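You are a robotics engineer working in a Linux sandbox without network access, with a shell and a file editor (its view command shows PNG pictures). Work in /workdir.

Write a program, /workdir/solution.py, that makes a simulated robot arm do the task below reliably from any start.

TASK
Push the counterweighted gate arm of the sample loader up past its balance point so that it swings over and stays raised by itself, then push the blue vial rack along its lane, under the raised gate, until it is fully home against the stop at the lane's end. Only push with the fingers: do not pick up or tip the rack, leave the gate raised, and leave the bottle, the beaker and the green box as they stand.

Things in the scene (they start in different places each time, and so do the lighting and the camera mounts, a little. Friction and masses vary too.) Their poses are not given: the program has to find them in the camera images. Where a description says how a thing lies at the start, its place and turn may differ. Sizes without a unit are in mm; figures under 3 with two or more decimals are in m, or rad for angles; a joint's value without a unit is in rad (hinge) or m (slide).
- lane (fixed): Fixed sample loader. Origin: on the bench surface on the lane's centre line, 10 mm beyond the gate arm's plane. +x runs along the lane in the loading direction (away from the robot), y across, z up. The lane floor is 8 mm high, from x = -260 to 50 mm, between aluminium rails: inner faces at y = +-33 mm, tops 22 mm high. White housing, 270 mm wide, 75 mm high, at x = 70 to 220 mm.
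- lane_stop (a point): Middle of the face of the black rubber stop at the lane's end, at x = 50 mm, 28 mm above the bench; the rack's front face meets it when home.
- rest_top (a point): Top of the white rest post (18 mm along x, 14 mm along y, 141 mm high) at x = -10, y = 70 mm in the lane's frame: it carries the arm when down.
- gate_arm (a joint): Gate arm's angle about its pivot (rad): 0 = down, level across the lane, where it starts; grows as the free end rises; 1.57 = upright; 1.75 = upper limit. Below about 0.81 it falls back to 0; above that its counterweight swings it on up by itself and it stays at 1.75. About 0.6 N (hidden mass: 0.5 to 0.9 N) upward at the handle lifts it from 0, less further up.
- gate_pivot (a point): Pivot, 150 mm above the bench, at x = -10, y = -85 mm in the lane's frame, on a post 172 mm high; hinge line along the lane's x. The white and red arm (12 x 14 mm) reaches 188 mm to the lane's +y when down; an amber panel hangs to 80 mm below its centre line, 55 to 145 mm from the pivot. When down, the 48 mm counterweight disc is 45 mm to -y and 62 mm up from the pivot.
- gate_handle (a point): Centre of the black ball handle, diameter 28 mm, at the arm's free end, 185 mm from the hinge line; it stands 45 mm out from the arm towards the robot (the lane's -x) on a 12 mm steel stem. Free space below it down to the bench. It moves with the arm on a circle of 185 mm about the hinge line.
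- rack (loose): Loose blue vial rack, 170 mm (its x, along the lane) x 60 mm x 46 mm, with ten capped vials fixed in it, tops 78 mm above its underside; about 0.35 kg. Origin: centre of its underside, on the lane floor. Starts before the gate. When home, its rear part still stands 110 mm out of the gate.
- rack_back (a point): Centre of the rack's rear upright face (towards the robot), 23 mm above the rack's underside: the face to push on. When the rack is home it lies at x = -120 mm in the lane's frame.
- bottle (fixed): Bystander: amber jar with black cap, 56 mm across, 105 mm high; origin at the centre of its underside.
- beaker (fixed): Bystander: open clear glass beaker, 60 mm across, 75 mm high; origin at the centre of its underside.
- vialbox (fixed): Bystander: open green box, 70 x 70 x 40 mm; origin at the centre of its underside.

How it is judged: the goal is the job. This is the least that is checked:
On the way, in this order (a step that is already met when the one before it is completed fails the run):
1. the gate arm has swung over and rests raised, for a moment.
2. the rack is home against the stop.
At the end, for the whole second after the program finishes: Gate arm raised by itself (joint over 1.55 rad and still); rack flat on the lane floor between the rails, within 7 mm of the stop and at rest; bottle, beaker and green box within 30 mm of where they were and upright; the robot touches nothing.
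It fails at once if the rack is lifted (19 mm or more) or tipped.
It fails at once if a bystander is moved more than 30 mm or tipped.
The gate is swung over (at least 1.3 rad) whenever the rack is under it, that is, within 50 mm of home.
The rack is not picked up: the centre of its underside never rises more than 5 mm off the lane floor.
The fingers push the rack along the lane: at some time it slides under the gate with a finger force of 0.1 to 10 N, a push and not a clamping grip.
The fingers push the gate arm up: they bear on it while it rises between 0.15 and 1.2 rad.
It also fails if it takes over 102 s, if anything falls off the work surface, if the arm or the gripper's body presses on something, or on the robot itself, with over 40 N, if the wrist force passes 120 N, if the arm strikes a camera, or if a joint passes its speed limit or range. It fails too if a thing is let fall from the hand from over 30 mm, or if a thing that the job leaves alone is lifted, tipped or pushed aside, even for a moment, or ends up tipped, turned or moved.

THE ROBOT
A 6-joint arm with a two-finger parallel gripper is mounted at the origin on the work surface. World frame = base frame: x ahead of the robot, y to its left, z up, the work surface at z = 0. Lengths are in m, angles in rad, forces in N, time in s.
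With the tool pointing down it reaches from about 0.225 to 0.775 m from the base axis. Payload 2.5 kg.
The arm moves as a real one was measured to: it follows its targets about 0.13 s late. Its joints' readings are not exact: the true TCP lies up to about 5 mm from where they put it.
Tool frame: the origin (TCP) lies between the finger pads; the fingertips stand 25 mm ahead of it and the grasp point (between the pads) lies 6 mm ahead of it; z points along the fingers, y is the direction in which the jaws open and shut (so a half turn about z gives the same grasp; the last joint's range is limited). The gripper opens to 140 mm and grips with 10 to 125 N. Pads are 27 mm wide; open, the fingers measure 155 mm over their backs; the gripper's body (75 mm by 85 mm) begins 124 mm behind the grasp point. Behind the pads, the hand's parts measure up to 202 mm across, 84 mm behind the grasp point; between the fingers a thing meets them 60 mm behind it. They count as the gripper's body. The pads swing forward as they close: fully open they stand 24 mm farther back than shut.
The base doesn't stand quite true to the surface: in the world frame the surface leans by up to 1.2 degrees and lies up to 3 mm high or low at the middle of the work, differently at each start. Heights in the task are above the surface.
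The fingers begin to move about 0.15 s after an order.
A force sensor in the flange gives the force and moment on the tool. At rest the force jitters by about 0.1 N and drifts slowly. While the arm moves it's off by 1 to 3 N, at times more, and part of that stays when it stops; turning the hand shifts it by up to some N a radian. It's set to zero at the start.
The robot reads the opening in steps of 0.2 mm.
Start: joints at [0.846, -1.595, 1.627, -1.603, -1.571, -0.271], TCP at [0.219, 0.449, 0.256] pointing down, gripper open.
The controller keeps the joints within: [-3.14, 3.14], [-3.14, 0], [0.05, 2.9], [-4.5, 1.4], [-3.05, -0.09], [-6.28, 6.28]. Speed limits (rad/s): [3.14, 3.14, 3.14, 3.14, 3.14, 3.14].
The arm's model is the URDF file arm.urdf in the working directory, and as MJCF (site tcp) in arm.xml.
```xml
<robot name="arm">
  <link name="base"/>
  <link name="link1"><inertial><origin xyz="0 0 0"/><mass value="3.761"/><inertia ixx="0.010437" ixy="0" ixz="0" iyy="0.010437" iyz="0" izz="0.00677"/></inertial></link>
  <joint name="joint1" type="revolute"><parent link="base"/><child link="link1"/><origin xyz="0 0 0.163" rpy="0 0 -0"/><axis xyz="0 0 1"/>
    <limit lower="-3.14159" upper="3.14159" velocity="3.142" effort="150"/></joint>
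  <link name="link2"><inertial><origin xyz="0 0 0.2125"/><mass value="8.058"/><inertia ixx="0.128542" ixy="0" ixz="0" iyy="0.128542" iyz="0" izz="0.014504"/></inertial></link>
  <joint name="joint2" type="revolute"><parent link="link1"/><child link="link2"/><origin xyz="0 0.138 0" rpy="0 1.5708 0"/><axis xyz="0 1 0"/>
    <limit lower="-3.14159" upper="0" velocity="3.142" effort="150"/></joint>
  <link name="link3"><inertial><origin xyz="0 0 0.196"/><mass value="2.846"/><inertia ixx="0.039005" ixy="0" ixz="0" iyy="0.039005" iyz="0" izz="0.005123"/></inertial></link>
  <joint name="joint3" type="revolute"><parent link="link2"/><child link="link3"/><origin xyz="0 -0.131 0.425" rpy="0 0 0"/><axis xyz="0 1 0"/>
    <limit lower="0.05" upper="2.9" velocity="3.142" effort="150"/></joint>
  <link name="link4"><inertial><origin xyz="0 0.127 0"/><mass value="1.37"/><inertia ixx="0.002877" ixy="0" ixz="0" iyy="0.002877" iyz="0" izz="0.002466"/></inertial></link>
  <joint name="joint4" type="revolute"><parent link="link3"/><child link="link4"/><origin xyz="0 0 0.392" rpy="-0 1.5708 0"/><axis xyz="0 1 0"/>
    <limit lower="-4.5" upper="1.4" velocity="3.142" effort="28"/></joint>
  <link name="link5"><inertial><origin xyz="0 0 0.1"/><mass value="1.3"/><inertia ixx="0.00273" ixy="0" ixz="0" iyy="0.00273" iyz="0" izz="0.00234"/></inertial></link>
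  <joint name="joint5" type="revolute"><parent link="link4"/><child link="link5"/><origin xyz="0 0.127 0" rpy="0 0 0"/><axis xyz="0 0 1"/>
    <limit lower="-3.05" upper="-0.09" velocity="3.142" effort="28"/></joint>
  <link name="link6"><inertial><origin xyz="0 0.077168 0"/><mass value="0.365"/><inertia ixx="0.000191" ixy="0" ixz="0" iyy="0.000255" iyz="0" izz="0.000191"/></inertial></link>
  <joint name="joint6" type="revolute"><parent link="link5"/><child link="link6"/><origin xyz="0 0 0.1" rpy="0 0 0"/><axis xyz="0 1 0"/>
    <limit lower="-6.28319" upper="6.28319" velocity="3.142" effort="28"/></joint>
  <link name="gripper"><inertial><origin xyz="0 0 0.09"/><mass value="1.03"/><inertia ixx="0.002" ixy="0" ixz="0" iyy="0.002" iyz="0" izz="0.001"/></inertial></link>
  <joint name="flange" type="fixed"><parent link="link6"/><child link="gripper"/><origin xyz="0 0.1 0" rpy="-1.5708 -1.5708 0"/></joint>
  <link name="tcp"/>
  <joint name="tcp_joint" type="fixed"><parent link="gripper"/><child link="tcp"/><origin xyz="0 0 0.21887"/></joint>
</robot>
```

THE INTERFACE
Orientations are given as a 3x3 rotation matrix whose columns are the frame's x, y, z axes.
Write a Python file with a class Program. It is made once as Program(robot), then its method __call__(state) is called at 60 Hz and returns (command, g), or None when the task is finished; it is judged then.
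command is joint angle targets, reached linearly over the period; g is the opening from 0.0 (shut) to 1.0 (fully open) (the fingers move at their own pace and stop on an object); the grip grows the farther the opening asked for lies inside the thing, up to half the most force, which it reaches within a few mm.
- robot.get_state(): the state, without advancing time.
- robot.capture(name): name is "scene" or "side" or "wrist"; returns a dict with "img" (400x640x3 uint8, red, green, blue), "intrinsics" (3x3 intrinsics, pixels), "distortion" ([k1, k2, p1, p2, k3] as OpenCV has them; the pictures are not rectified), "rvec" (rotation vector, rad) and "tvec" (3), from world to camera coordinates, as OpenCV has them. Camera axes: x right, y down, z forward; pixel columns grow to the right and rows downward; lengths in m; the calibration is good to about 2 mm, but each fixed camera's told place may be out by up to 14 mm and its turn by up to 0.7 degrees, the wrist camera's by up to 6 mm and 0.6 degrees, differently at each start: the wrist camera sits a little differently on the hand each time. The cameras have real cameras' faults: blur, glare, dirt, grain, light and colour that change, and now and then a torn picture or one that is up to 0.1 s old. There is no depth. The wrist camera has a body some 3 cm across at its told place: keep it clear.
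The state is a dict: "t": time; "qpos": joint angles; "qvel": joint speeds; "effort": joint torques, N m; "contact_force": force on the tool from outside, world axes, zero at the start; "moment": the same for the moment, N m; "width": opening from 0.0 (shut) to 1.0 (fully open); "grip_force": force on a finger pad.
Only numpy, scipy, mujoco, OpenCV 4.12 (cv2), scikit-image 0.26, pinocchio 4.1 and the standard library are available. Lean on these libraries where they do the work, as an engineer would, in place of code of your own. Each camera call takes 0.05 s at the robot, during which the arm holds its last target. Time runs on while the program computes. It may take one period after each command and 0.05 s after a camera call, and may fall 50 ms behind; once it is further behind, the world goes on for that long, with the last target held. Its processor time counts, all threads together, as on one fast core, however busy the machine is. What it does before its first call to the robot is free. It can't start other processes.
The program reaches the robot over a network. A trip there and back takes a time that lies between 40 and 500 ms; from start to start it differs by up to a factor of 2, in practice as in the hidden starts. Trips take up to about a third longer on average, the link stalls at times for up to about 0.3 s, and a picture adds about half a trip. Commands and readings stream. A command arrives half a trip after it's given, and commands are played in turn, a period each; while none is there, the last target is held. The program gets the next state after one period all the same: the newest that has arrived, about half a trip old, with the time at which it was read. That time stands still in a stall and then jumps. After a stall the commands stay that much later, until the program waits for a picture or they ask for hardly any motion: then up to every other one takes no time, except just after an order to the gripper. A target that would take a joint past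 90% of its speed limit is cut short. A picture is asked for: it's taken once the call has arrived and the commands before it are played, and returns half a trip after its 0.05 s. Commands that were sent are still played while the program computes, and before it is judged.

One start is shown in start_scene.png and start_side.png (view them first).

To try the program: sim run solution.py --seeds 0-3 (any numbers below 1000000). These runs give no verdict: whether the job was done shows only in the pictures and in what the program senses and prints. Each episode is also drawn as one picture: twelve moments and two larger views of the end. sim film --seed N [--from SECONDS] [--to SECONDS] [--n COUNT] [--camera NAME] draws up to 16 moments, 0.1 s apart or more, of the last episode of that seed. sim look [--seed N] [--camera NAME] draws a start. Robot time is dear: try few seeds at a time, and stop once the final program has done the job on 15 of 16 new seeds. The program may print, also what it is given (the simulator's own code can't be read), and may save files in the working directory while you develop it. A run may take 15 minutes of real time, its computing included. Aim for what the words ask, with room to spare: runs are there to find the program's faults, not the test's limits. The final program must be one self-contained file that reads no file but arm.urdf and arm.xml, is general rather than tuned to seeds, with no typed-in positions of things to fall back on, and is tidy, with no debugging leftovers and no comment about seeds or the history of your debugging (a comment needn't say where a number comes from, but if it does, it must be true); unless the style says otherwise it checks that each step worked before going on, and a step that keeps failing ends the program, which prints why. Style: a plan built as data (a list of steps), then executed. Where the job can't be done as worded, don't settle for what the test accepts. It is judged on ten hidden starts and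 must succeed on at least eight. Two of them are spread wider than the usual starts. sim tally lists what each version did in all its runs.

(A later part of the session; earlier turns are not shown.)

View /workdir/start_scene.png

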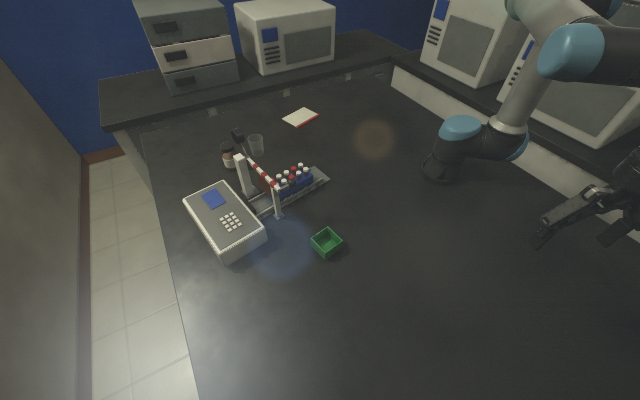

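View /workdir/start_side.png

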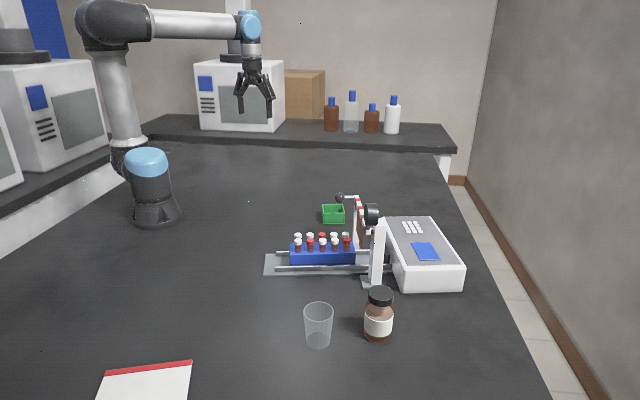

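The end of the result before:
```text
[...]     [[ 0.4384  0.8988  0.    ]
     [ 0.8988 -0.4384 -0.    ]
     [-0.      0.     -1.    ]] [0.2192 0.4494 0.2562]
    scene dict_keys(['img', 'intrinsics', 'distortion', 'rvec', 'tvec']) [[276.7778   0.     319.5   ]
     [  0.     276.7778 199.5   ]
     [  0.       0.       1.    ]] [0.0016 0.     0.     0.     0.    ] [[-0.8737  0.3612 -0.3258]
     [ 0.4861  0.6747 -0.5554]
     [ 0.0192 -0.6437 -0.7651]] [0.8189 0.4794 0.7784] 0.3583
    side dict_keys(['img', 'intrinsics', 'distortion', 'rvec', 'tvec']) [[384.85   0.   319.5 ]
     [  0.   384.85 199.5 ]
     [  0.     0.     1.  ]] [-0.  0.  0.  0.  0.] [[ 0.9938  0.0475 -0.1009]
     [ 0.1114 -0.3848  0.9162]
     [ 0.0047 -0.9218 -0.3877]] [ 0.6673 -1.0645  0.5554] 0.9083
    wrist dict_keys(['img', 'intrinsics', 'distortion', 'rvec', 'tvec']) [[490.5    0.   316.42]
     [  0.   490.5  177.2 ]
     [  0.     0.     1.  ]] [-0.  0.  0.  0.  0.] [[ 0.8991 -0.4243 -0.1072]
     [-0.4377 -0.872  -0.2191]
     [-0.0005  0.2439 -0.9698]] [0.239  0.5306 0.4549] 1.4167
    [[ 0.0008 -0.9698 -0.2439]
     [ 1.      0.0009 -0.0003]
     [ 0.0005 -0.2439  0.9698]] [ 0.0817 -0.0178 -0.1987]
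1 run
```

```bash
cd /workdir; cat > t0.py <<'E'
import numpy as np,cv2
R=np.array([[-0.8737,0.3612,-0.3258],[0.4861,0.6747,-0.5554],[0.0192,-0.6437,-0.7651]]);p=np.array([0.8189,0.4794,0.7784])
for i in range(1,7):
    im=cv2.GaussianBlur(cv2.imread(f'pics/look_{i}.png')[...,::-1].astype(np.float32),(0,0),1)
    b=(im[...,2]-np.maximum(im[...,0],im[...,1]))/(im[...,2]+20)
    n,l,s,c=cv2.connectedComponentsWithStats((b>0.22).astype(np.uint8))
    print(i)
    for k in range(1,n):
        if s[k,4]<30: continue
        d=R@np.array([(c[k,0]-319.5)/276.8,(c[k,1]-199.5)/276.8,1]);q=p+d*(0.055-p[2])/d[2]
        if 0.2<q[0]<1 and abs(q[1])<.6: print('  ',s[k,4],q.round(3))
im=cv2.imread('start_side.png')[170:330,240:480];a=cv2.resize(im,None,fx=5,fy=5,interpolation=cv2.INTER_CUBIC)
cv2.imwrite('m.png',a)
E
python t0.py
```

View /workdir/m.png

```text
1
   340 [ 0.783 -0.067  0.055]
   405 [0.526 0.09  0.055]
   140 [0.607 0.057 0.055]
2
   310 [ 0.523 -0.011  0.055]
   410 [ 0.829 -0.062  0.055]
3
   324 [ 0.758 -0.03   0.055]
   295 [0.489 0.119 0.055]
   39 [0.56  0.087 0.055]
4
   370 [ 0.467 -0.11   0.055]
   246 [ 0.739 -0.218  0.055]
5
   410 [0.553 0.033 0.055]
   348 [ 0.824 -0.101  0.055]
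   46 [ 0.618 -0.001  0.055]
   66 [ 0.65  -0.001  0.055]
6
   291 [ 0.747 -0.113  0.055]
   313 [0.465 0.038 0.055]
   40 [ 0.56  -0.011  0.055]
   31 [0.569 0.043 0.055]
```

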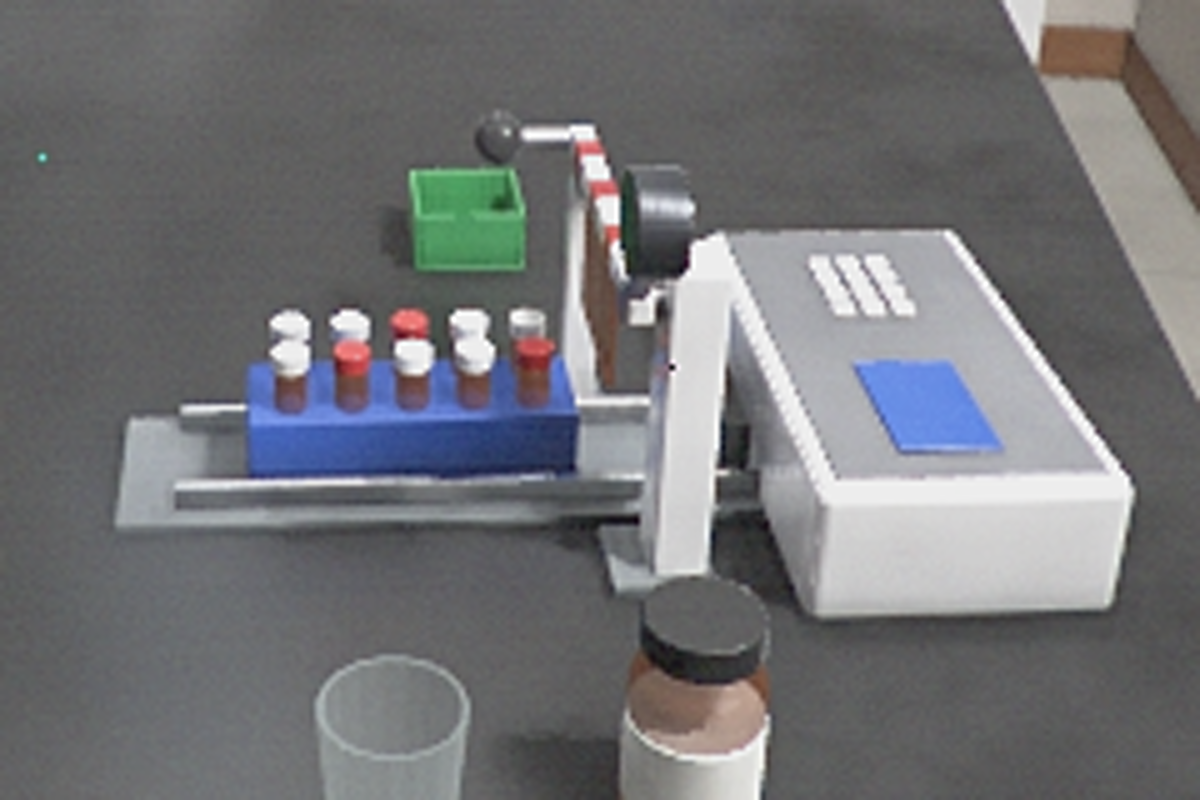

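```bash
cd /workdir; cat > collect.py <<'E'
import numpy as np, pickle, mujoco, cv2, time
from scipy.spatial.transform import Rotation as Ro
np.set_printoptions(precision=4,suppress=True)
class Program:
    def __init__(s,robot):
        s.r=robot
        s.m=mujoco.MjModel.from_xml_path('arm.xml');s.d=mujoco.MjData(s.m)
        s.q=np.array(robot.get_state()['qpos']);s.g=1.;s.shots=[];s.gen=s.run()
    def fk(s,q):
        s.d.qpos[:]=q;mujoco.mj_kinematics(s.m,s.d);mujoco.mj_comPos(s.m,s.d)
        return s.d.site_xpos[0].copy(),s.d.site_xmat[0].reshape(3,3).copy()
    def ik(s,p,R,q):
        q=q.copy();J=np.zeros((6,6))
        for i in range(200):
            a,B=s.fk(q);e=np.r_[p-a,Ro.from_matrix(R@B.T).as_rotvec()]
            if np.abs(e).max()<1e-5:break
            mujoco.mj_jacSite(s.m,s.d,J[:3],J[3:],0)
            dq=np.linalg.solve(J.T@J+1e-4*np.eye(6),J.T@e);q+=dq*min(1,.2/np.abs(dq).max())
        return q
    def go(s,p,R):
        q1=s.ik(p,R,s.q);q0=s.q;n=int(60*max(.8,np.abs(q1-q0).max()/.7));print(q1)
        for i in range(1,n+31):
            u=min(1,i/n);s.q=q0+(q1-q0)*u**3*(10-15*u+6*u*u);yield
    def cap(s,n):
        c=s.r.capture(n);c['name']=n;c['q']=s.q.copy();c['state']=s.r.get_state();s.shots.append(c);return c
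    def run(s):
        c=s.cap('scene');s.cap('side')
        R=cv2.Rodrigues(np.array(c['rvec']))[0].T;p=-R@c['tvec'];K=c['intrinsics']
        im=cv2.GaussianBlur(c['img'].astype(np.float32),(0,0),1)
        b=(im[...,2]-np.maximum(im[...,0],im[...,1]))/(im[...,2]+20)
        n,l,st,ce=cv2.connectedComponentsWithStats((b>0.22).astype(np.uint8));L=[]
        for k in np.argsort(-st[:,4])[1:]:
            d=R@np.linalg.solve(K,[*ce[k],1]);q=p+d*(0.06-p[2])/d[2]
            if d[2]<0 and .35<q[0]<1 and abs(q[1])<.45:L.append(q)
        a,b=sorted(L[:2],key=lambda q:q[0])
        yaw=np.arctan2(*(b-a)[1::-1])+np.arctan2(.06,.28);Rl=Ro.from_euler('z',yaw).as_matrix();o=b-Rl@[.145,-.06,.06]
        print(o,yaw)
        def T(pitch,tw=0):return Rl@Ro.from_euler('z',tw).as_matrix()@Ro.from_euler('y',np.pi-pitch).as_matrix()@np.diag([-1,-1,1.])
        yield from s.go(o+Rl@[-.06,0,.36],T(.25));s.cap('wrist')
        yield from s.go(o+Rl@[-.10,.10,.27],T(.6,-.4));s.cap('wrist')
        s.g=.1
        yield from s.go(o+Rl@[-.16,.10,.20],T(.95));s.cap('wrist');s.cap('side');s.cap('scene')
        pickle.dump(dict(shots=s.shots,o=o,yaw=yaw),open('data/c_%.3f_%.3f.pkl'%(o[0],o[1]),'wb'))
    def __call__(s,st):
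        try: next(s.gen)
        except StopIteration: return None
        return s.q,s.g
E
sim run collect.py --seeds 0-5; ls data
cat > show.py <<'E'
import pickle,glob,cv2,numpy as np
rows=[np.hstack([s['img'] for s in pickle.load(open(f,'rb'))['shots'][2:5]]) for f in sorted(glob.glob('data/c_*'))]
cv2.imwrite('m.png',np.vstack(rows[:3])[...,::-1]);cv2.imwrite('m2.png',np.vstack(rows[3:6])[...,::-1])
E
python show.py
```

View /workdir/m.png

View /workdir/m2.png

```text
seed 0: ran (10.44 s)
  peaks (forces smoothed over 0.04 s; joint_speed as a share of its limit): {'wrist_N': 5.69, 'joint_speed': 0.41}
  printed:
    [0.6671 0.0413 0.    ] -0.34756685291892486
    [-0.0854 -1.4709  1.3195 -1.6612 -1.635   0.2544]
    [ 0.308  -1.4218  1.6327 -2.1069 -2.0844  0.9694]
    [ 0.4068 -1.4775  2.2445 -3.1326 -2.1616  0.5003]
seed 1: ran (10.58 s)
  peaks (forces smoothed over 0.04 s; joint_speed as a share of its limit): {'wrist_N': 2.37, 'joint_speed': 0.41}
  printed:
    [0.6793 0.0152 0.    ] 0.025017711515649826
    [-0.2289 -1.4787  1.3282 -1.6626 -1.5086 -0.2463]
    [ 0.1066 -1.6584  1.9296 -2.3871 -1.8354  0.4072]
    [-0.117  -1.8007  2.569  -3.2843 -1.4554 -0.083 ]
seed 2: ran (10.7 s)
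  peaks (forces smoothed over 0.04 s; joint_speed as a share of its limit): {'wrist_N': 2.62, 'joint_speed': 0.41}
  printed:
    [0.6602 0.076  0.    ] -0.3288878129178443
    [-0.0249 -1.4743  1.3225 -1.658  -1.6449  0.2951]
    [ 0.3688 -1.4068  1.6095 -2.0756 -2.0974  1.0157]
    [ 0.4824 -1.46    2.2172 -3.0945 -2.2017  0.5497]
seed 3: ran (11.03 s)
  peaks (forces smoothed over 0.04 s; joint_speed as a share of its limit): {'wrist_N': 4.64, 'joint_speed': 0.41}
  printed:
    [ 0.6286 -0.1337  0.    ] -0.2191910976561928
    [-0.4761 -1.5692  1.4234 -1.667  -1.5079 -0.2493]
    [-0.1095 -1.7388  1.997  -2.3674 -1.8499  0.4323]
    [-0.348  -1.9219  2.6392 -3.2342 -1.4661 -0.0752]
seed 4: ran (9.72 s)
  peaks (forces smoothed over 0.04 s; joint_speed as a share of its limit): {'wrist_N': 2.98, 'joint_speed': 0.41}
  printed:
    [ 0.6897 -0.0033 -0.    ] -0.30241150612066037
    [-0.1741 -1.4344  1.2798 -1.6643 -1.6024  0.1243]
    [ 0.2054 -1.4497  1.6827 -2.2023 -2.032   0.8131]
    [ 0.2427 -1.5189  2.3096 -3.2358 -2.0062  0.3391]
seed 5: ran (9.66 s)
  peaks (forces smoothed over 0.04 s; joint_speed as a share of its limit): {'wrist_N': 4.65, 'joint_speed': 0.41}
  printed:
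    [ 0.6481 -0.0256 -0.    ] -0.23290887714300254
    [-0.2518 -1.5465  1.4023 -1.6765 -1.5661 -0.0183]
    [ 0.152  -1.6069  1.8599 -2.2745 -1.9813  0.6895]
    [ 0.1262 -1.6991  2.4892 -3.2794 -1.8607  0.215 ]
seed 0 drawn, picture: /workdir/pics/film_7_0.png
seed 1 drawn, picture: /workdir/pics/film_7_1.png
seed 2 drawn, picture: /workdir/pics/film_7_2.png
seed 3 drawn, picture: /workdir/pics/film_7_3.png
seed 4 drawn, picture: /workdir/pics/film_7_4.png
seed 5 drawn, picture: /workdir/pics/film_7_5.png
6 run
c_0.629_-0.134.pkl
c_0.648_-0.026.pkl
c_0.660_0.076.pkl
c_0.667_0.041.pkl
c_0.679_0.015.pkl
c_0.690_-0.003.pkl
```

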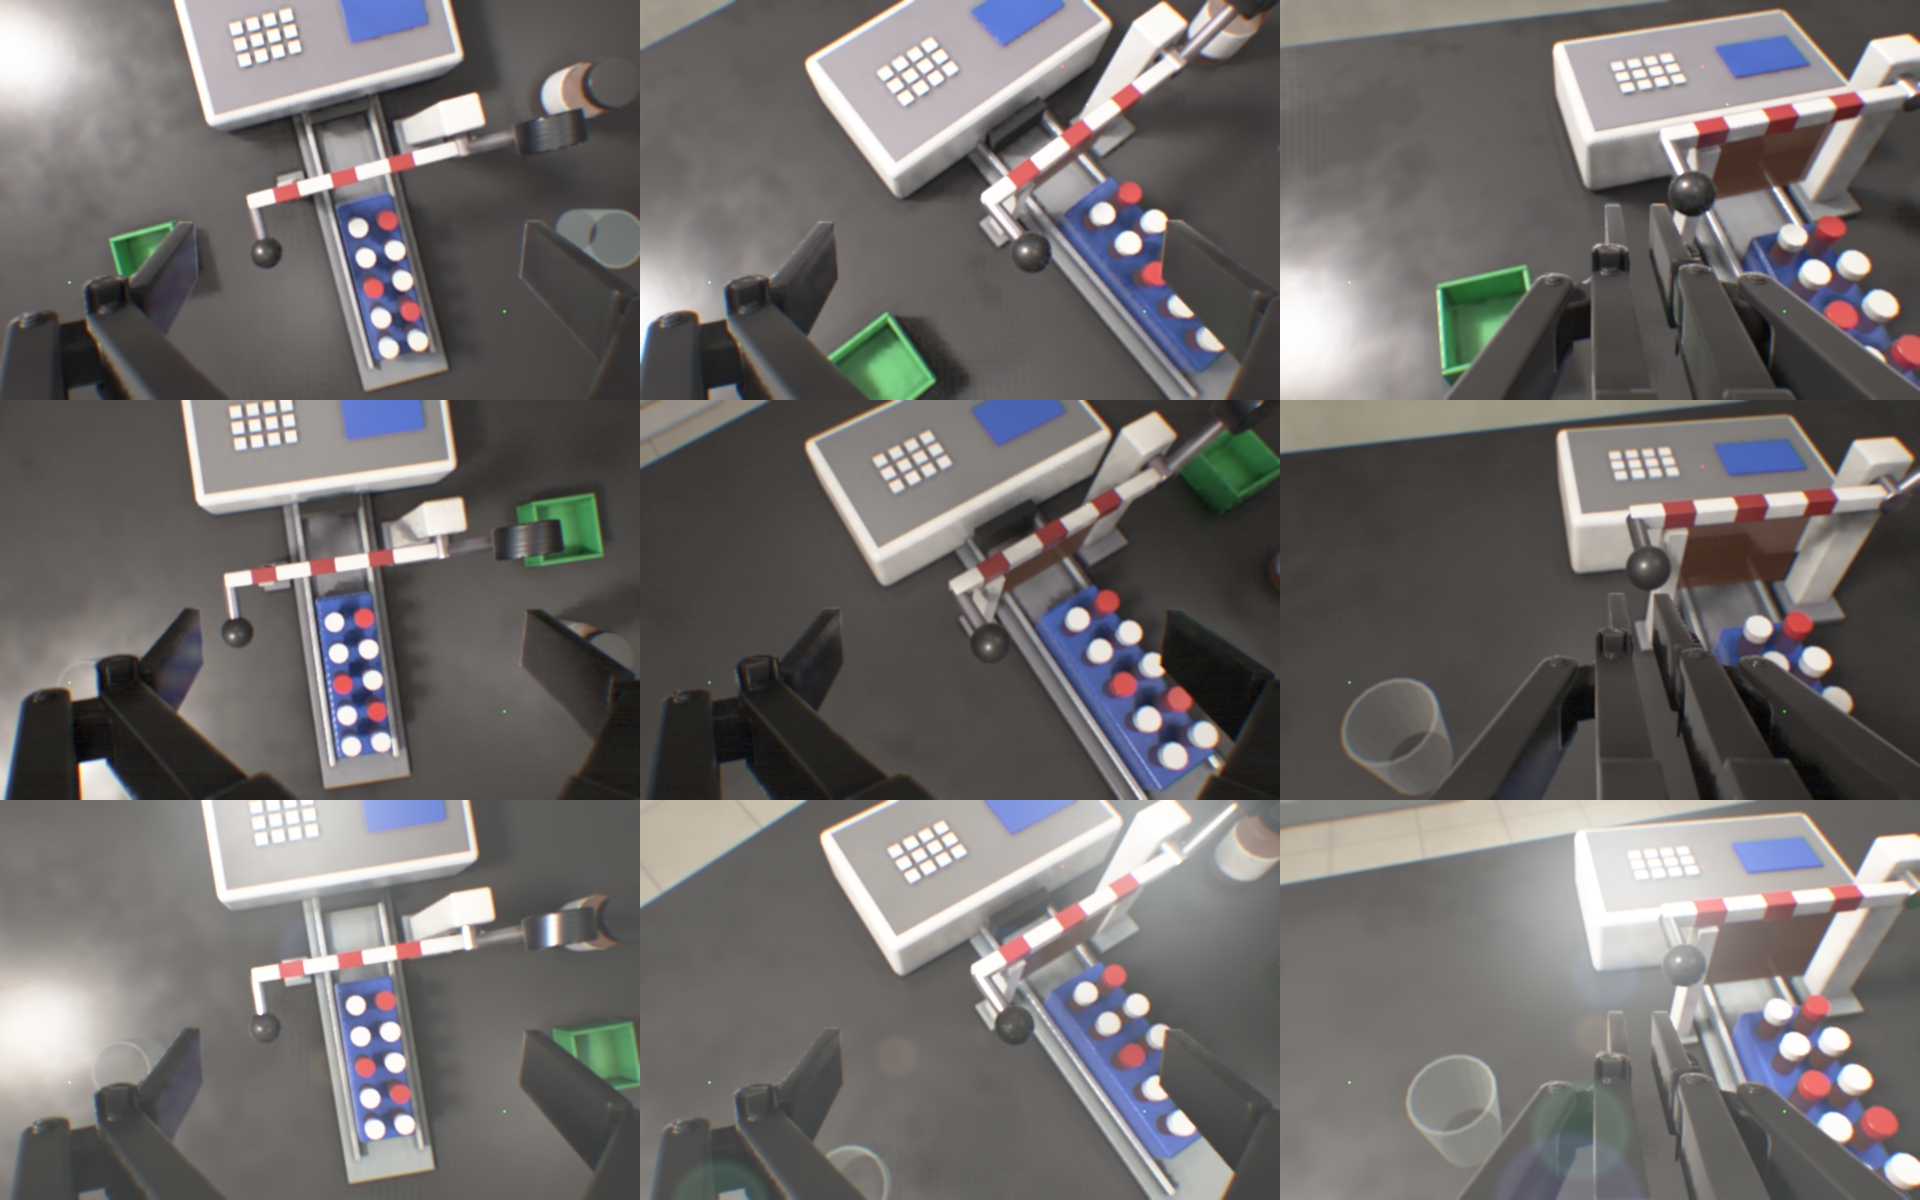

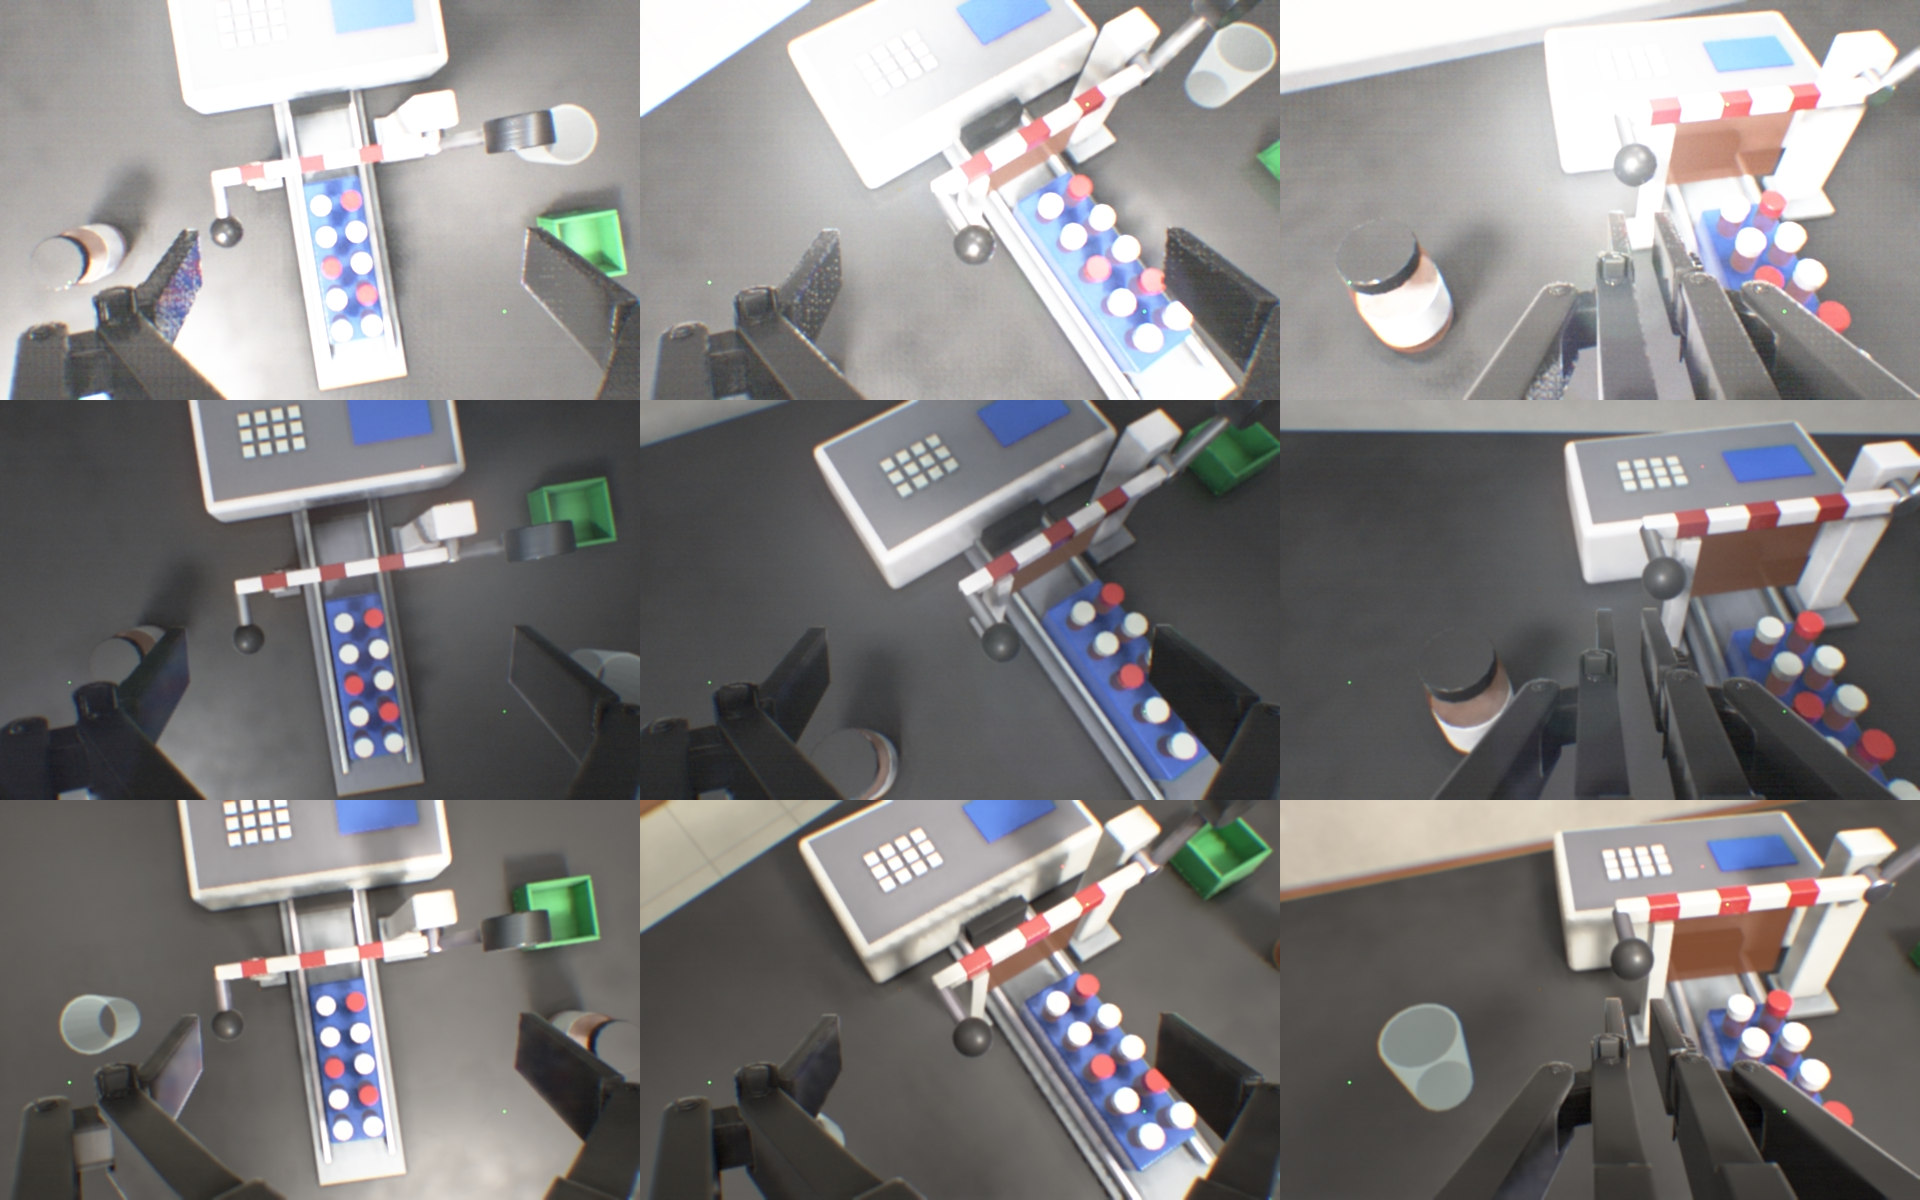

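```bash
cd /workdir; cat > vis.py <<'E'
import itertools
from dataclasses import dataclass

import cv2
import numpy as np
from scipy.ndimage import map_coordinates
from scipy.optimize import least_squares
from scipy.spatial.transform import Rotation

# ---------------------------------------------------------------- the loader, in the lane's frame

PIVOT = np.array([-0.010, -0.085, 0.150])
HANDLE = np.array([-0.045, 0.185, 0.0])          # from the pivot, gate down
HANDLE_RADIUS = 0.014
GATE_RAISED = 1.75
RACK_LENGTH = 0.170
RACK_HOME = -0.035                               # x of the rack's centre when it meets the stop
RACK_STARTS = np.arange(-0.175, -0.099, 0.004)   # where that centre can be, before the gate


def box(x, y, z):
    return np.array(list(itertools.product(x, y, z)))


def rounded_box(x, y, z, inset):
    limits = np.array([x, y, z])
    inner = limits + [inset, -inset]
    return np.vstack([box(*np.where(np.arange(3)[:, None] == k, limits, inner)) for k in range(3)])


@dataclass
class Patch:
    """A convex part of one colour: its corners, and what it moves with."""
    colour: str
    corners: np.ndarray
    body: str = "lane"


HOUSING = Patch("white", rounded_box((0.070, 0.220), (-0.135, 0.135), (0.0, 0.075), 0.003))
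DISPLAY = Patch("blue", box((0.110, 0.170), (-0.105, -0.020), (0.077,)))
STRIPES = [Patch("red", box((-0.0063, 0.0063), (r - 0.0105, r + 0.0105), (-0.0073, 0.0073)), "gate")
           for r in (0.050, 0.102, 0.154)]
RACK = Patch("blue", box((-0.085, 0.085), (-0.030, 0.030), (0.020, 0.054)), "rack")
PATCHES = [HOUSING, DISPLAY, RACK, *STRIPES]


def turn(axis, angle):
    return Rotation.from_euler(axis, angle).as_matrix()


def on_gate(points, angle):
    return PIVOT + points @ turn("x", angle).T


@dataclass
class Loader:
    """The loader's pose in the world and the state of its moving parts."""
    origin: np.ndarray
    yaw: float
    rack: np.ndarray                             # x, y of the rack's centre in the lane's frame
    lean: tuple = (0.0, 0.0)
    gate: float = 0.0

    @property
    def axes(self):
        return Rotation.from_euler("zxy", [self.yaw, *self.lean]).as_matrix()

    def world(self, points, body="lane"):
        points = np.asarray(points, float)
        if body == "gate":
            points = on_gate(points, self.gate)
        elif body == "rack":
            points = points + [*self.rack, 0.0]
        return self.origin + points @ self.axes.T


# ---------------------------------------------------------------- vision

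class View:
    """One rectified picture, as maps of how blue, red and white each pixel is."""

    def __init__(self, shot):
        self.K = np.asarray(shot["intrinsics"], float)
        self.R = Rotation.from_rotvec(np.ravel(shot["rvec"])).as_matrix()
        self.t = np.ravel(shot["tvec"])
        image = cv2.undistort(shot["img"], self.K, np.asarray(shot["distortion"], float))
        image = cv2.GaussianBlur(cv2.medianBlur(image, 3).astype(np.float32), (0, 0), 0.8)
        r, g, b = cv2.split(image)
        self.maps = {"blue": b - (r + g) / 2, "red": np.minimum(r - g, r - 2 * g + b), "white": (r + g + b) / 3}
        light = self.maps["white"] + 60
        self.likeness = {"blue": np.clip(self.maps["blue"] / light / 0.3, 0, 1),
                         "red": np.clip(self.maps["red"] / light / 0.3, 0, 1),
                         "white": np.clip(self.maps["white"] / np.percentile(self.maps["white"], 95), 0, 1)}

    def project(self, points, mount=np.zeros(6)):
        """Pixels of world points; mount is the camera's shift and turn from its told pose."""
        local = (points @ self.R.T + self.t + mount[:3]) @ Rotation.from_rotvec(mount[3:]).as_matrix().T
        return (local @ self.K.T)[..., :2] / np.maximum(local[..., 2:], 1e-3)


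def sample(image, pixels, outside=0.0):
    return map_coordinates(image, [pixels[..., 1], pixels[..., 0]], order=1, cval=outside)


def search_loader(views, centre, half_span, cell, yaws, blur):
    """Try every level pose on a grid; return the one whose colours match best, and its match (0 to 1)."""
    margin = int(0.27 / cell)
    count = int(half_span / cell)
    steps = np.arange(-count - margin, count + margin + 1) * cell
    grid = np.stack(np.meshgrid(centre[0] + steps, centre[1] + steps, indexing="ij"), -1)

    def plan_view(colour, height):
        points = np.dstack([grid, np.full(grid.shape[:2], height)])
        seen = np.mean([sample(v.likeness[colour], v.project(points)) for v in views], 0)
        return cv2.GaussianBlur(seen, (0, 0), blur / cell)

    def top_centre(corners):
        return np.r_[corners[:, :2].mean(0), corners[:, 2].max()]

    display = top_centre(DISPLAY.corners)
    stripes = [top_centre(on_gate(s.corners, 0.0)) for s in STRIPES]
    cues = [(0.30, plan_view("blue", display[2]), [display[:2] + d for d in box((-0.018, 0.018), (-0.028, 0.028), (0,))[:, :2]]),
            (0.30, plan_view("blue", 0.050), box(np.linspace(-0.18, -0.08, 6), (-0.025, 0.0, 0.025), (0,))[:, :2]),
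            (0.25, plan_view("red", stripes[0][2]), [s[:2] for s in stripes]),
            (0.15, plan_view("white", 0.075), box((0.085, 0.205), (-0.12, 0.0, 0.06, 0.12), (0,))[:, :2])]
    size = 2 * count + 1
    scores = np.zeros((len(yaws), size, size), np.float32)
    for score, yaw in zip(scores, yaws):
        rotation = turn("z", yaw)[:2, :2]
        for weight, seen, points in cues:
            for i, j in margin + np.rint(np.asarray(points) @ rotation.T / cell).astype(int):
                score += weight / len(points) * seen[i:i + size, j:j + size]
    k, i, j = np.unravel_index(scores.argmax(), scores.shape)
    origin = np.r_[grid[margin + i, margin + j], 0.0]
    return Loader(origin, yaws[k], np.array([RACK_STARTS.mean(), 0.0])), float(scores.max())


def find_edges(view, loader, patch, mount, reach):
    """Follow a patch's outline and find where its colour ends, within reach pixels.

    Returns the outline's points on the patch, the pixels found and the outward normals, and
    the share of the outline inside the picture that was found."""
    pixels = view.project(loader.world(patch.corners, patch.body), mount)
    hull = cv2.convexHull(pixels.astype(np.float32), returnPoints=False).ravel()
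    points, normals = [np.empty((0, 3))], [np.empty((0, 2))]
    for a, b in zip(hull, np.roll(hull, -1)):
        along = pixels[b] - pixels[a]
        length = np.linalg.norm(along)
        if length > 7:
            shares = np.linspace(0, 1, int(np.clip(length / 4, 3, 12)) + 2)[1:-1, None]
            points.append(patch.corners[a] + shares * (patch.corners[b] - patch.corners[a]))
            normals.append(np.tile([along[1] / length, -along[0] / length], (len(shares), 1)))
    points, normals = np.vstack(points), np.vstack(normals)
    expected = view.project(loader.world(points, patch.body), mount)
    offsets = np.arange(-reach - 1, reach + 1.1, 0.25)
    profiles = sample(view.maps[patch.colour], expected[:, None] + offsets[:, None] * normals[:, None], np.nan)
    inside = np.isfinite(profiles).all(1)
    drops = np.nan_to_num(profiles[:, :-8] - profiles[:, 8:])
    best, strength = drops.argmax(1), drops.max(1)
    found = inside & (best > 0) & (best < drops.shape[1] - 1) & (strength > 8)
    if found.any():
        found &= strength > 0.35 * np.percentile(strength[found], 75)
    measured = expected + offsets[4:-4][best, None] * normals
    return points[found], measured[found], normals[found], inside.sum()
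E
cat > cal.py <<'E'
import pickle,glob,time
from vis import *
import vis
np.set_printoptions(precision=4,suppress=True,linewidth=150)
def overlay(shot,v,L,mount,patches=PATCHES,sc=2):
    im=cv2.resize(shot['img'][...,::-1],None,fx=sc,fy=sc,interpolation=cv2.INTER_CUBIC)
    for p in patches:
        px=(v.project(L.world(p.corners,p.body),mount)+.5)*sc-.5
        cv2.polylines(im,[(cv2.convexHull(px.astype(np.float32))*8).astype(np.int32)],True,(0,255,0),1,cv2.LINE_AA,3)
    c=L.world(HANDLE,'gate');px=(v.project(c,mount)+.5)*sc-.5;r=sc*v.K[0,0]*.014/(v.R@c+v.t)[2]
    cv2.circle(im,tuple((px*8).astype(int)),int(r*8),(0,255,255),1,cv2.LINE_AA,3)
    return im
if __name__=='__main__':
  ims=[]
  for f in sorted(glob.glob('data/c_*')):
    D=pickle.load(open(f,'rb'));S=D['shots'];V=[View(s) for s in S]
    t=time.process_time()
    L,s=search_loader(V[:2],(.6,0),.45,.008,np.radians(np.arange(-75,76,3)),.008);t1=time.process_time()
    L2,s2=search_loader(V[2:4],L.origin,.06,.003,L.yaw+np.radians(np.arange(-12,13,1)),.003)
    print(L.origin,L.yaw,s,L2.origin,L2.yaw,s2,t1-t,time.process_time()-t1)
    ims.append(np.hstack([overlay(S[k],V[k],L2,np.zeros(6),sc=1) for k in (2,3,4)]))
  cv2.imwrite('m.png',np.vstack(ims[:3]))
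E
python cal.py
```

View /workdir/m.png

```text
[ 0.616 -0.144  0.   ] -0.05235987755982989 0.5034738183021545 [ 0.61 -0.15  0.  ] 0.034906585039886584 0.7097065448760986 0.027256711999999905 0.032316537000000034
[ 0.64  -0.024  0.   ] -0.10471975511965978 0.5285860300064087 [ 0.637 -0.027  0.   ] -0.08726646259971649 0.7273053526878357 0.02593177000000013 0.03150529700000004
[0.656 0.072 0.   ] -0.20943951023931956 0.46152418851852417 [0.653 0.054 0.   ] -0.15707963267948966 0.6603646874427795 0.028421852999999997 0.030542785000000183
[0.664 0.04  0.   ] -0.20943951023931956 0.6434671878814697 [0.667 0.046 0.   ] -0.19198621771937627 0.5548672676086426 0.02679563099999993 0.0322568270000001
[ 0.68  -0.032  0.   ] 0.15707963267948966 0.5017255544662476 [0.668 0.004 0.   ] 0.20943951023931956 0.7211867570877075 0.027502641999999966 0.029272893999999994
[0.68 0.   0.  ] -0.20943951023931956 0.6712267994880676 [0.692 0.    0.   ] -0.1396263401595464 0.6975899338722229 0.026338930000000094 0.03217164699999997
```

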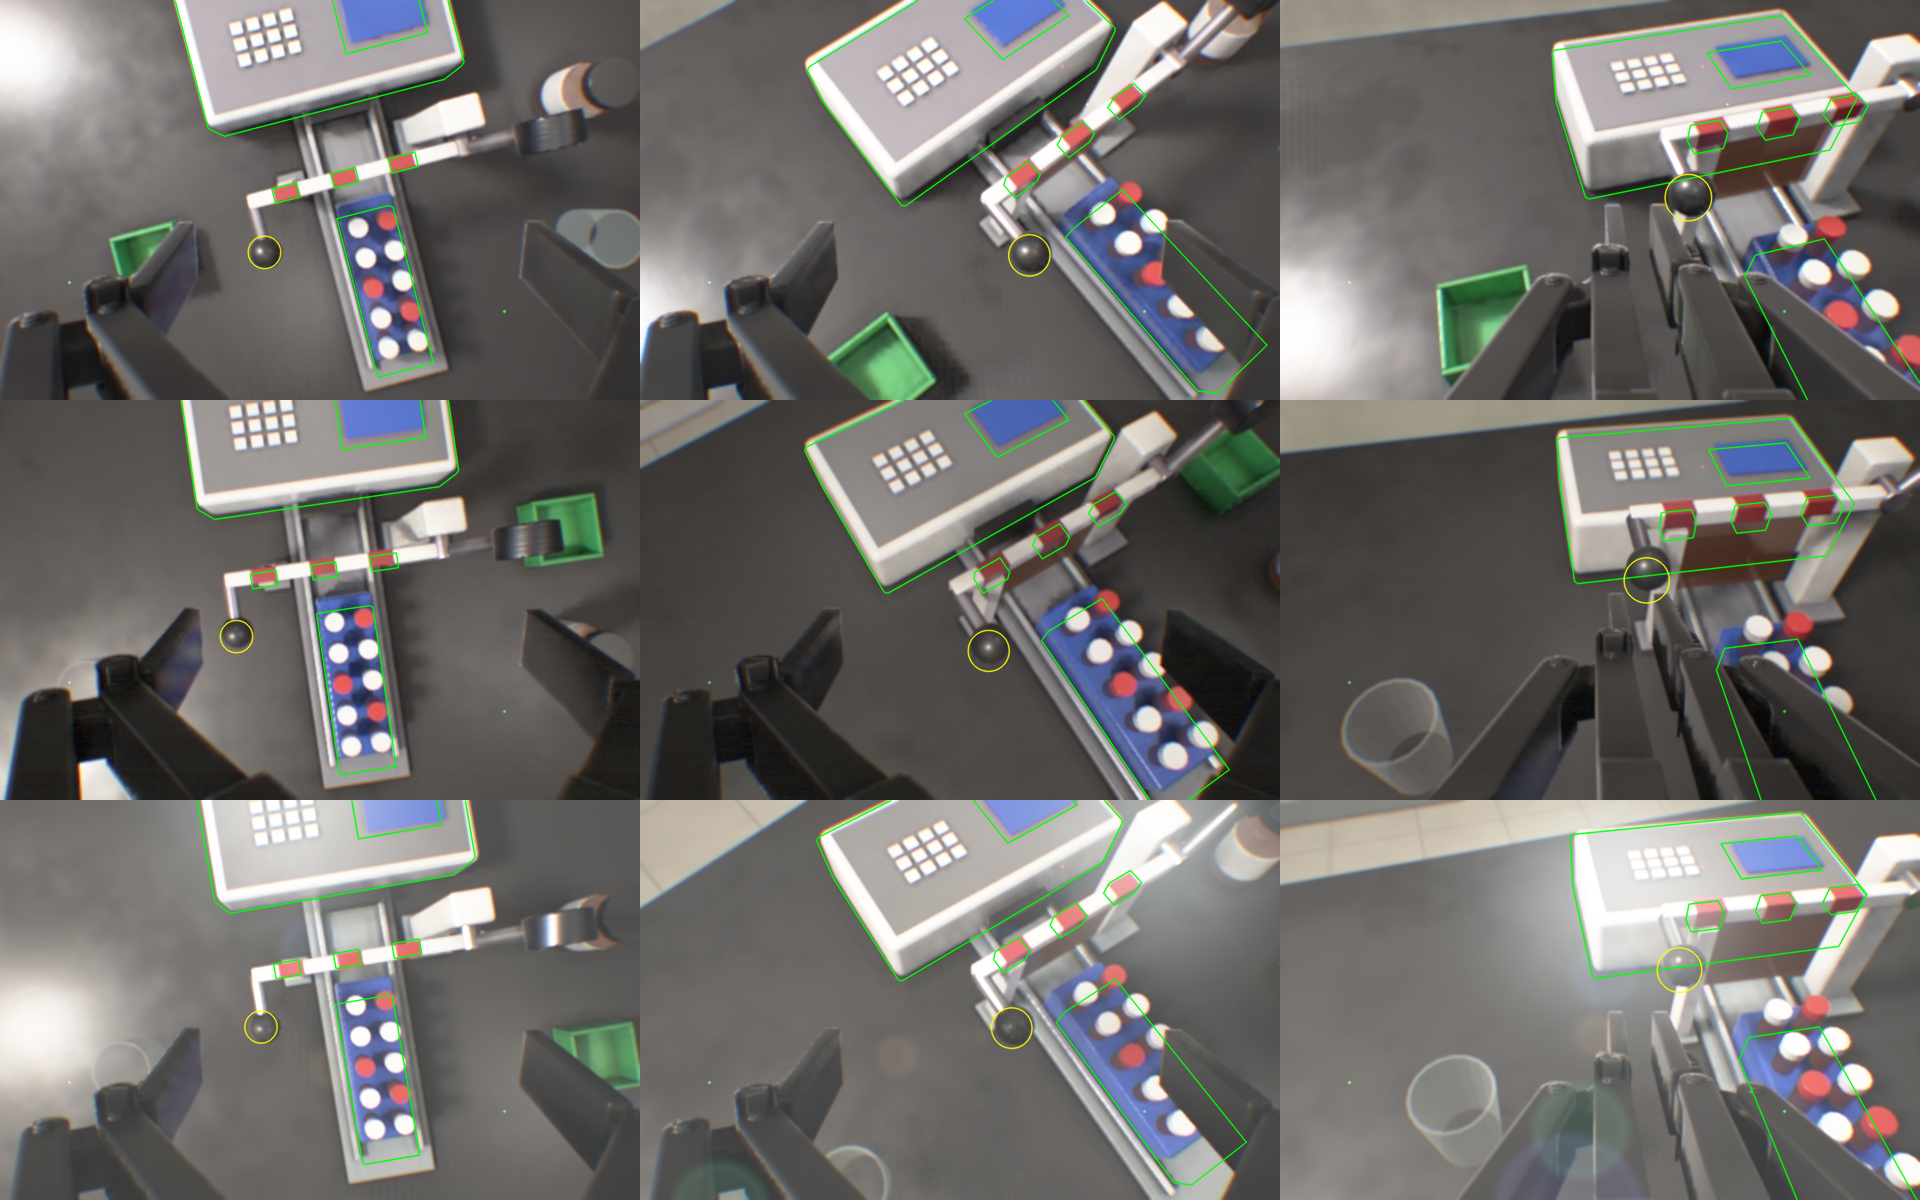

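```bash
cd /workdir; cat >> vis.py <<'E'


def search_rack(views, loader):
    """The place along the lane where the rack's top face holds the most blue, and how blue it is."""
    places = np.arange(-0.23, 0.0, 0.002)
    top = box(np.linspace(-0.085, 0.085, 69), np.linspace(-0.027, 0.027, 13), (0.054,))
    points = loader.world(top + places[:, None, None] * [1, 0, 0])
    scores = np.mean([sample(v.likeness["blue"], v.project(points)).mean(1) for v in views], 0)
    return float(places[scores.argmax()]), float(scores.max())


def fit_loader(views, start, patches):
    """Fit the loader's pose, the rack's place and the wrist camera's mounting error to the outlines.

    Returns the loader, the mounting error, and for each patch the share of its outline that agrees."""
    def unpack(p):
        return Loader(p[:3], p[3], p[4:6], p[6:8], start.gate), p[8:]

    def misses(p, edges):
        loader, mount = unpack(p)
        return [((view.project(loader.world(points, patch.body), mount) - pixels) * normals).sum(1)
                for view, patch, points, pixels, normals, _ in edges]

    def residuals(p, edges):
        miss = np.concatenate(misses(p, edges))
        softened = np.sign(miss) * np.sqrt(np.log1p((miss / 1.2) ** 2))
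        return np.r_[0.5 * softened, (p - expected) / spread]

    p = np.r_[start.origin, start.yaw, start.rack, start.lean, np.zeros(6)]
    expected = np.r_[p[:2], 0.0, p[3:5], np.zeros(9)]
    spread = np.r_[0.05, 0.05, 0.004, 0.2, 0.05, 0.002, 0.01, 0.01, [0.003] * 3, [0.005] * 3]
    for reach in (12, 8, 5, 4):
        loader, mount = unpack(p)
        edges = [(view, patch, *find_edges(view, loader, patch, mount, reach)) for view in views for patch in patches]
        p = least_squares(residuals, p, x_scale=spread, args=(edges,), max_nfev=12).x
    agreeing = np.reshape([(np.abs(m) < 2).sum() for m in misses(p, edges)], (len(views), -1)).sum(0)
    visible = np.reshape([e[-1] for e in edges], (len(views), -1)).sum(0)
    return *unpack(p), agreeing / np.maximum(visible, 1)
E
cat > cal2.py <<'E'
from cal import *
ims=[];fits=[]
for f in sorted(glob.glob('data/c_*')):
    D=pickle.load(open(f,'rb'));S=D['shots'];V=[View(s) for s in S]
    L,s=search_loader(V[:2],(.6,0),.45,.008,np.radians(np.arange(-75,76,3)),.008)
    L,s2=search_loader(V[2:4],L.origin,.06,.003,L.yaw+np.radians(np.arange(-12,13,1)),.003)
    x,sr=search_rack(V[2:3],L);L.rack[0]=x
    t=time.process_time()
    L,m,ag=fit_loader(V[2:5],L,PATCHES)
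    print(x,sr,L,m,ag,time.process_time()-t);fits.append((V[2:5],L,m))
    ims.append(np.hstack([overlay(S[k],V[k],L,m,sc=1) for k in (2,3,4)]))
cv2.imwrite('m.png',np.vstack(ims[:3]));cv2.imwrite('m2.png',np.vstack(ims[3:]))
# per-patch size corrections
for P in PATCHES:
    E=[(v,L,m,*find_edges(v,L,P,m,9)) for Vs,L,m in fits for v in Vs]
    lo,hi=P.corners.min(0),P.corners.max(0)
    def res(d):
        r=[]
        for v,L,m,pts,px,n,_ in E:
            u=(pts-lo)/np.maximum(hi-lo,1e-9);q=pts+d[:3]*(1-u)+d[3:]*u
            r.append(((v.project(L.world(q,P.body),m)-px)*n).sum(1))
        return np.r_[np.concatenate(r),d*100]
    d=least_squares(res,np.zeros(6),loss='cauchy',x_scale=1e-3).x
    print(P.colour,(lo+d[:3])*1e3,(hi+d[3:])*1e3)
E
python cal2.py
```

```text
-0.11999999999999991 0.5289055109024048 Loader(origin=array([ 0.6177, -0.1526,  0.0042]), yaw=np.float64(0.03240414355233205), rack=array([-0.1283, -0.0004]), lean=array([-0.0037, -0.0286]), gate=0.0) [-0.0006  0.0028  0.003  -0.001  -0.001  -0.0041] [0.8101 0.09   0.5429 0.6571 0.7361 0.5522] 0.3673920039999998
-0.12199999999999991 0.5862136483192444 Loader(origin=array([ 0.6408, -0.0233,  0.0046]), yaw=np.float64(-0.08877757798059797), rack=array([-0.1292, -0.0009]), lean=array([ 0.0071, -0.0085]), gate=0.0) [ 0.0025 -0.0022  0.0057  0.0006 -0.0001  0.0007] [0.7987 0.19   0.6304 0.6522 0.7324 0.7042] 0.4092971619999999
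-0.11599999999999991 0.5452808141708374 Loader(origin=array([0.6589, 0.052 , 0.0042]), yaw=np.float64(-0.1646828973573594), rack=array([-0.1187,  0.0006]), lean=array([ 0.0037, -0.015 ]), gate=0.0) [ 0.0006  0.0028  0.005  -0.0034  0.0026  0.0001] [0.671  0.1413 0.6138 0.5147 0.6812 0.6812] 0.3949513259999997
-0.1099999999999999 0.46824178099632263 Loader(origin=array([0.6715, 0.0471, 0.0072]), yaw=np.float64(-0.18145926467963133), rack=array([-0.1129,  0.0012]), lean=array([ 0.0012, -0.0104]), gate=0.0) [-0.0003  0.0023  0.0005 -0.0036 -0.0002  0.0006] [0.7658 0.117  0.5957 0.5493 0.7083 0.589 ] 0.39932839100000006
-0.12199999999999991 0.5966957211494446 Loader(origin=array([ 0.6746, -0.0021,  0.0039]), yaw=np.float64(0.1792049644428498), rack=array([-0.1245, -0.0007]), lean=array([-0.0099, -0.0041]), gate=0.0) [-0.0027  0.0023  0.0051 -0.0059 -0.0015 -0.0045] [0.6604 0.3069 0.6738 0.6286 0.7083 0.7324] 0.41351318699999995
-0.11799999999999991 0.5837461948394775 Loader(origin=array([ 0.6909, -0.0004,  0.007 ]), yaw=np.float64(-0.1658977194001984), rack=array([-0.118 , -0.0003]), lean=array([-0.0106,  0.0019]), gate=0.0) [-0.     -0.0014  0.0082 -0.0028  0.002  -0.0052] [0.7134 0.1915 0.5745 0.6377 0.6857 0.8286] 0.3860628549999996
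white [  70.0038 -134.9282    0.2737] [219.2106 135.0367  74.6556]
blue [ 113.9926 -106.6235   76.8326] [165.6606 -25.739   77.    ]
blue [-84.9687 -30.5593  16.5954] [84.9316 29.4652 52.2856]
red [-6.6394 42.3309 -6.1046] [ 5.8005 59.1218  7.5175]
red [-6.7794 92.5204 -6.1261] [  5.8379 108.2941   8.0101]
red [ -6.3687 143.0362  -5.7568] [  5.5625 160.3793   8.3606]
```

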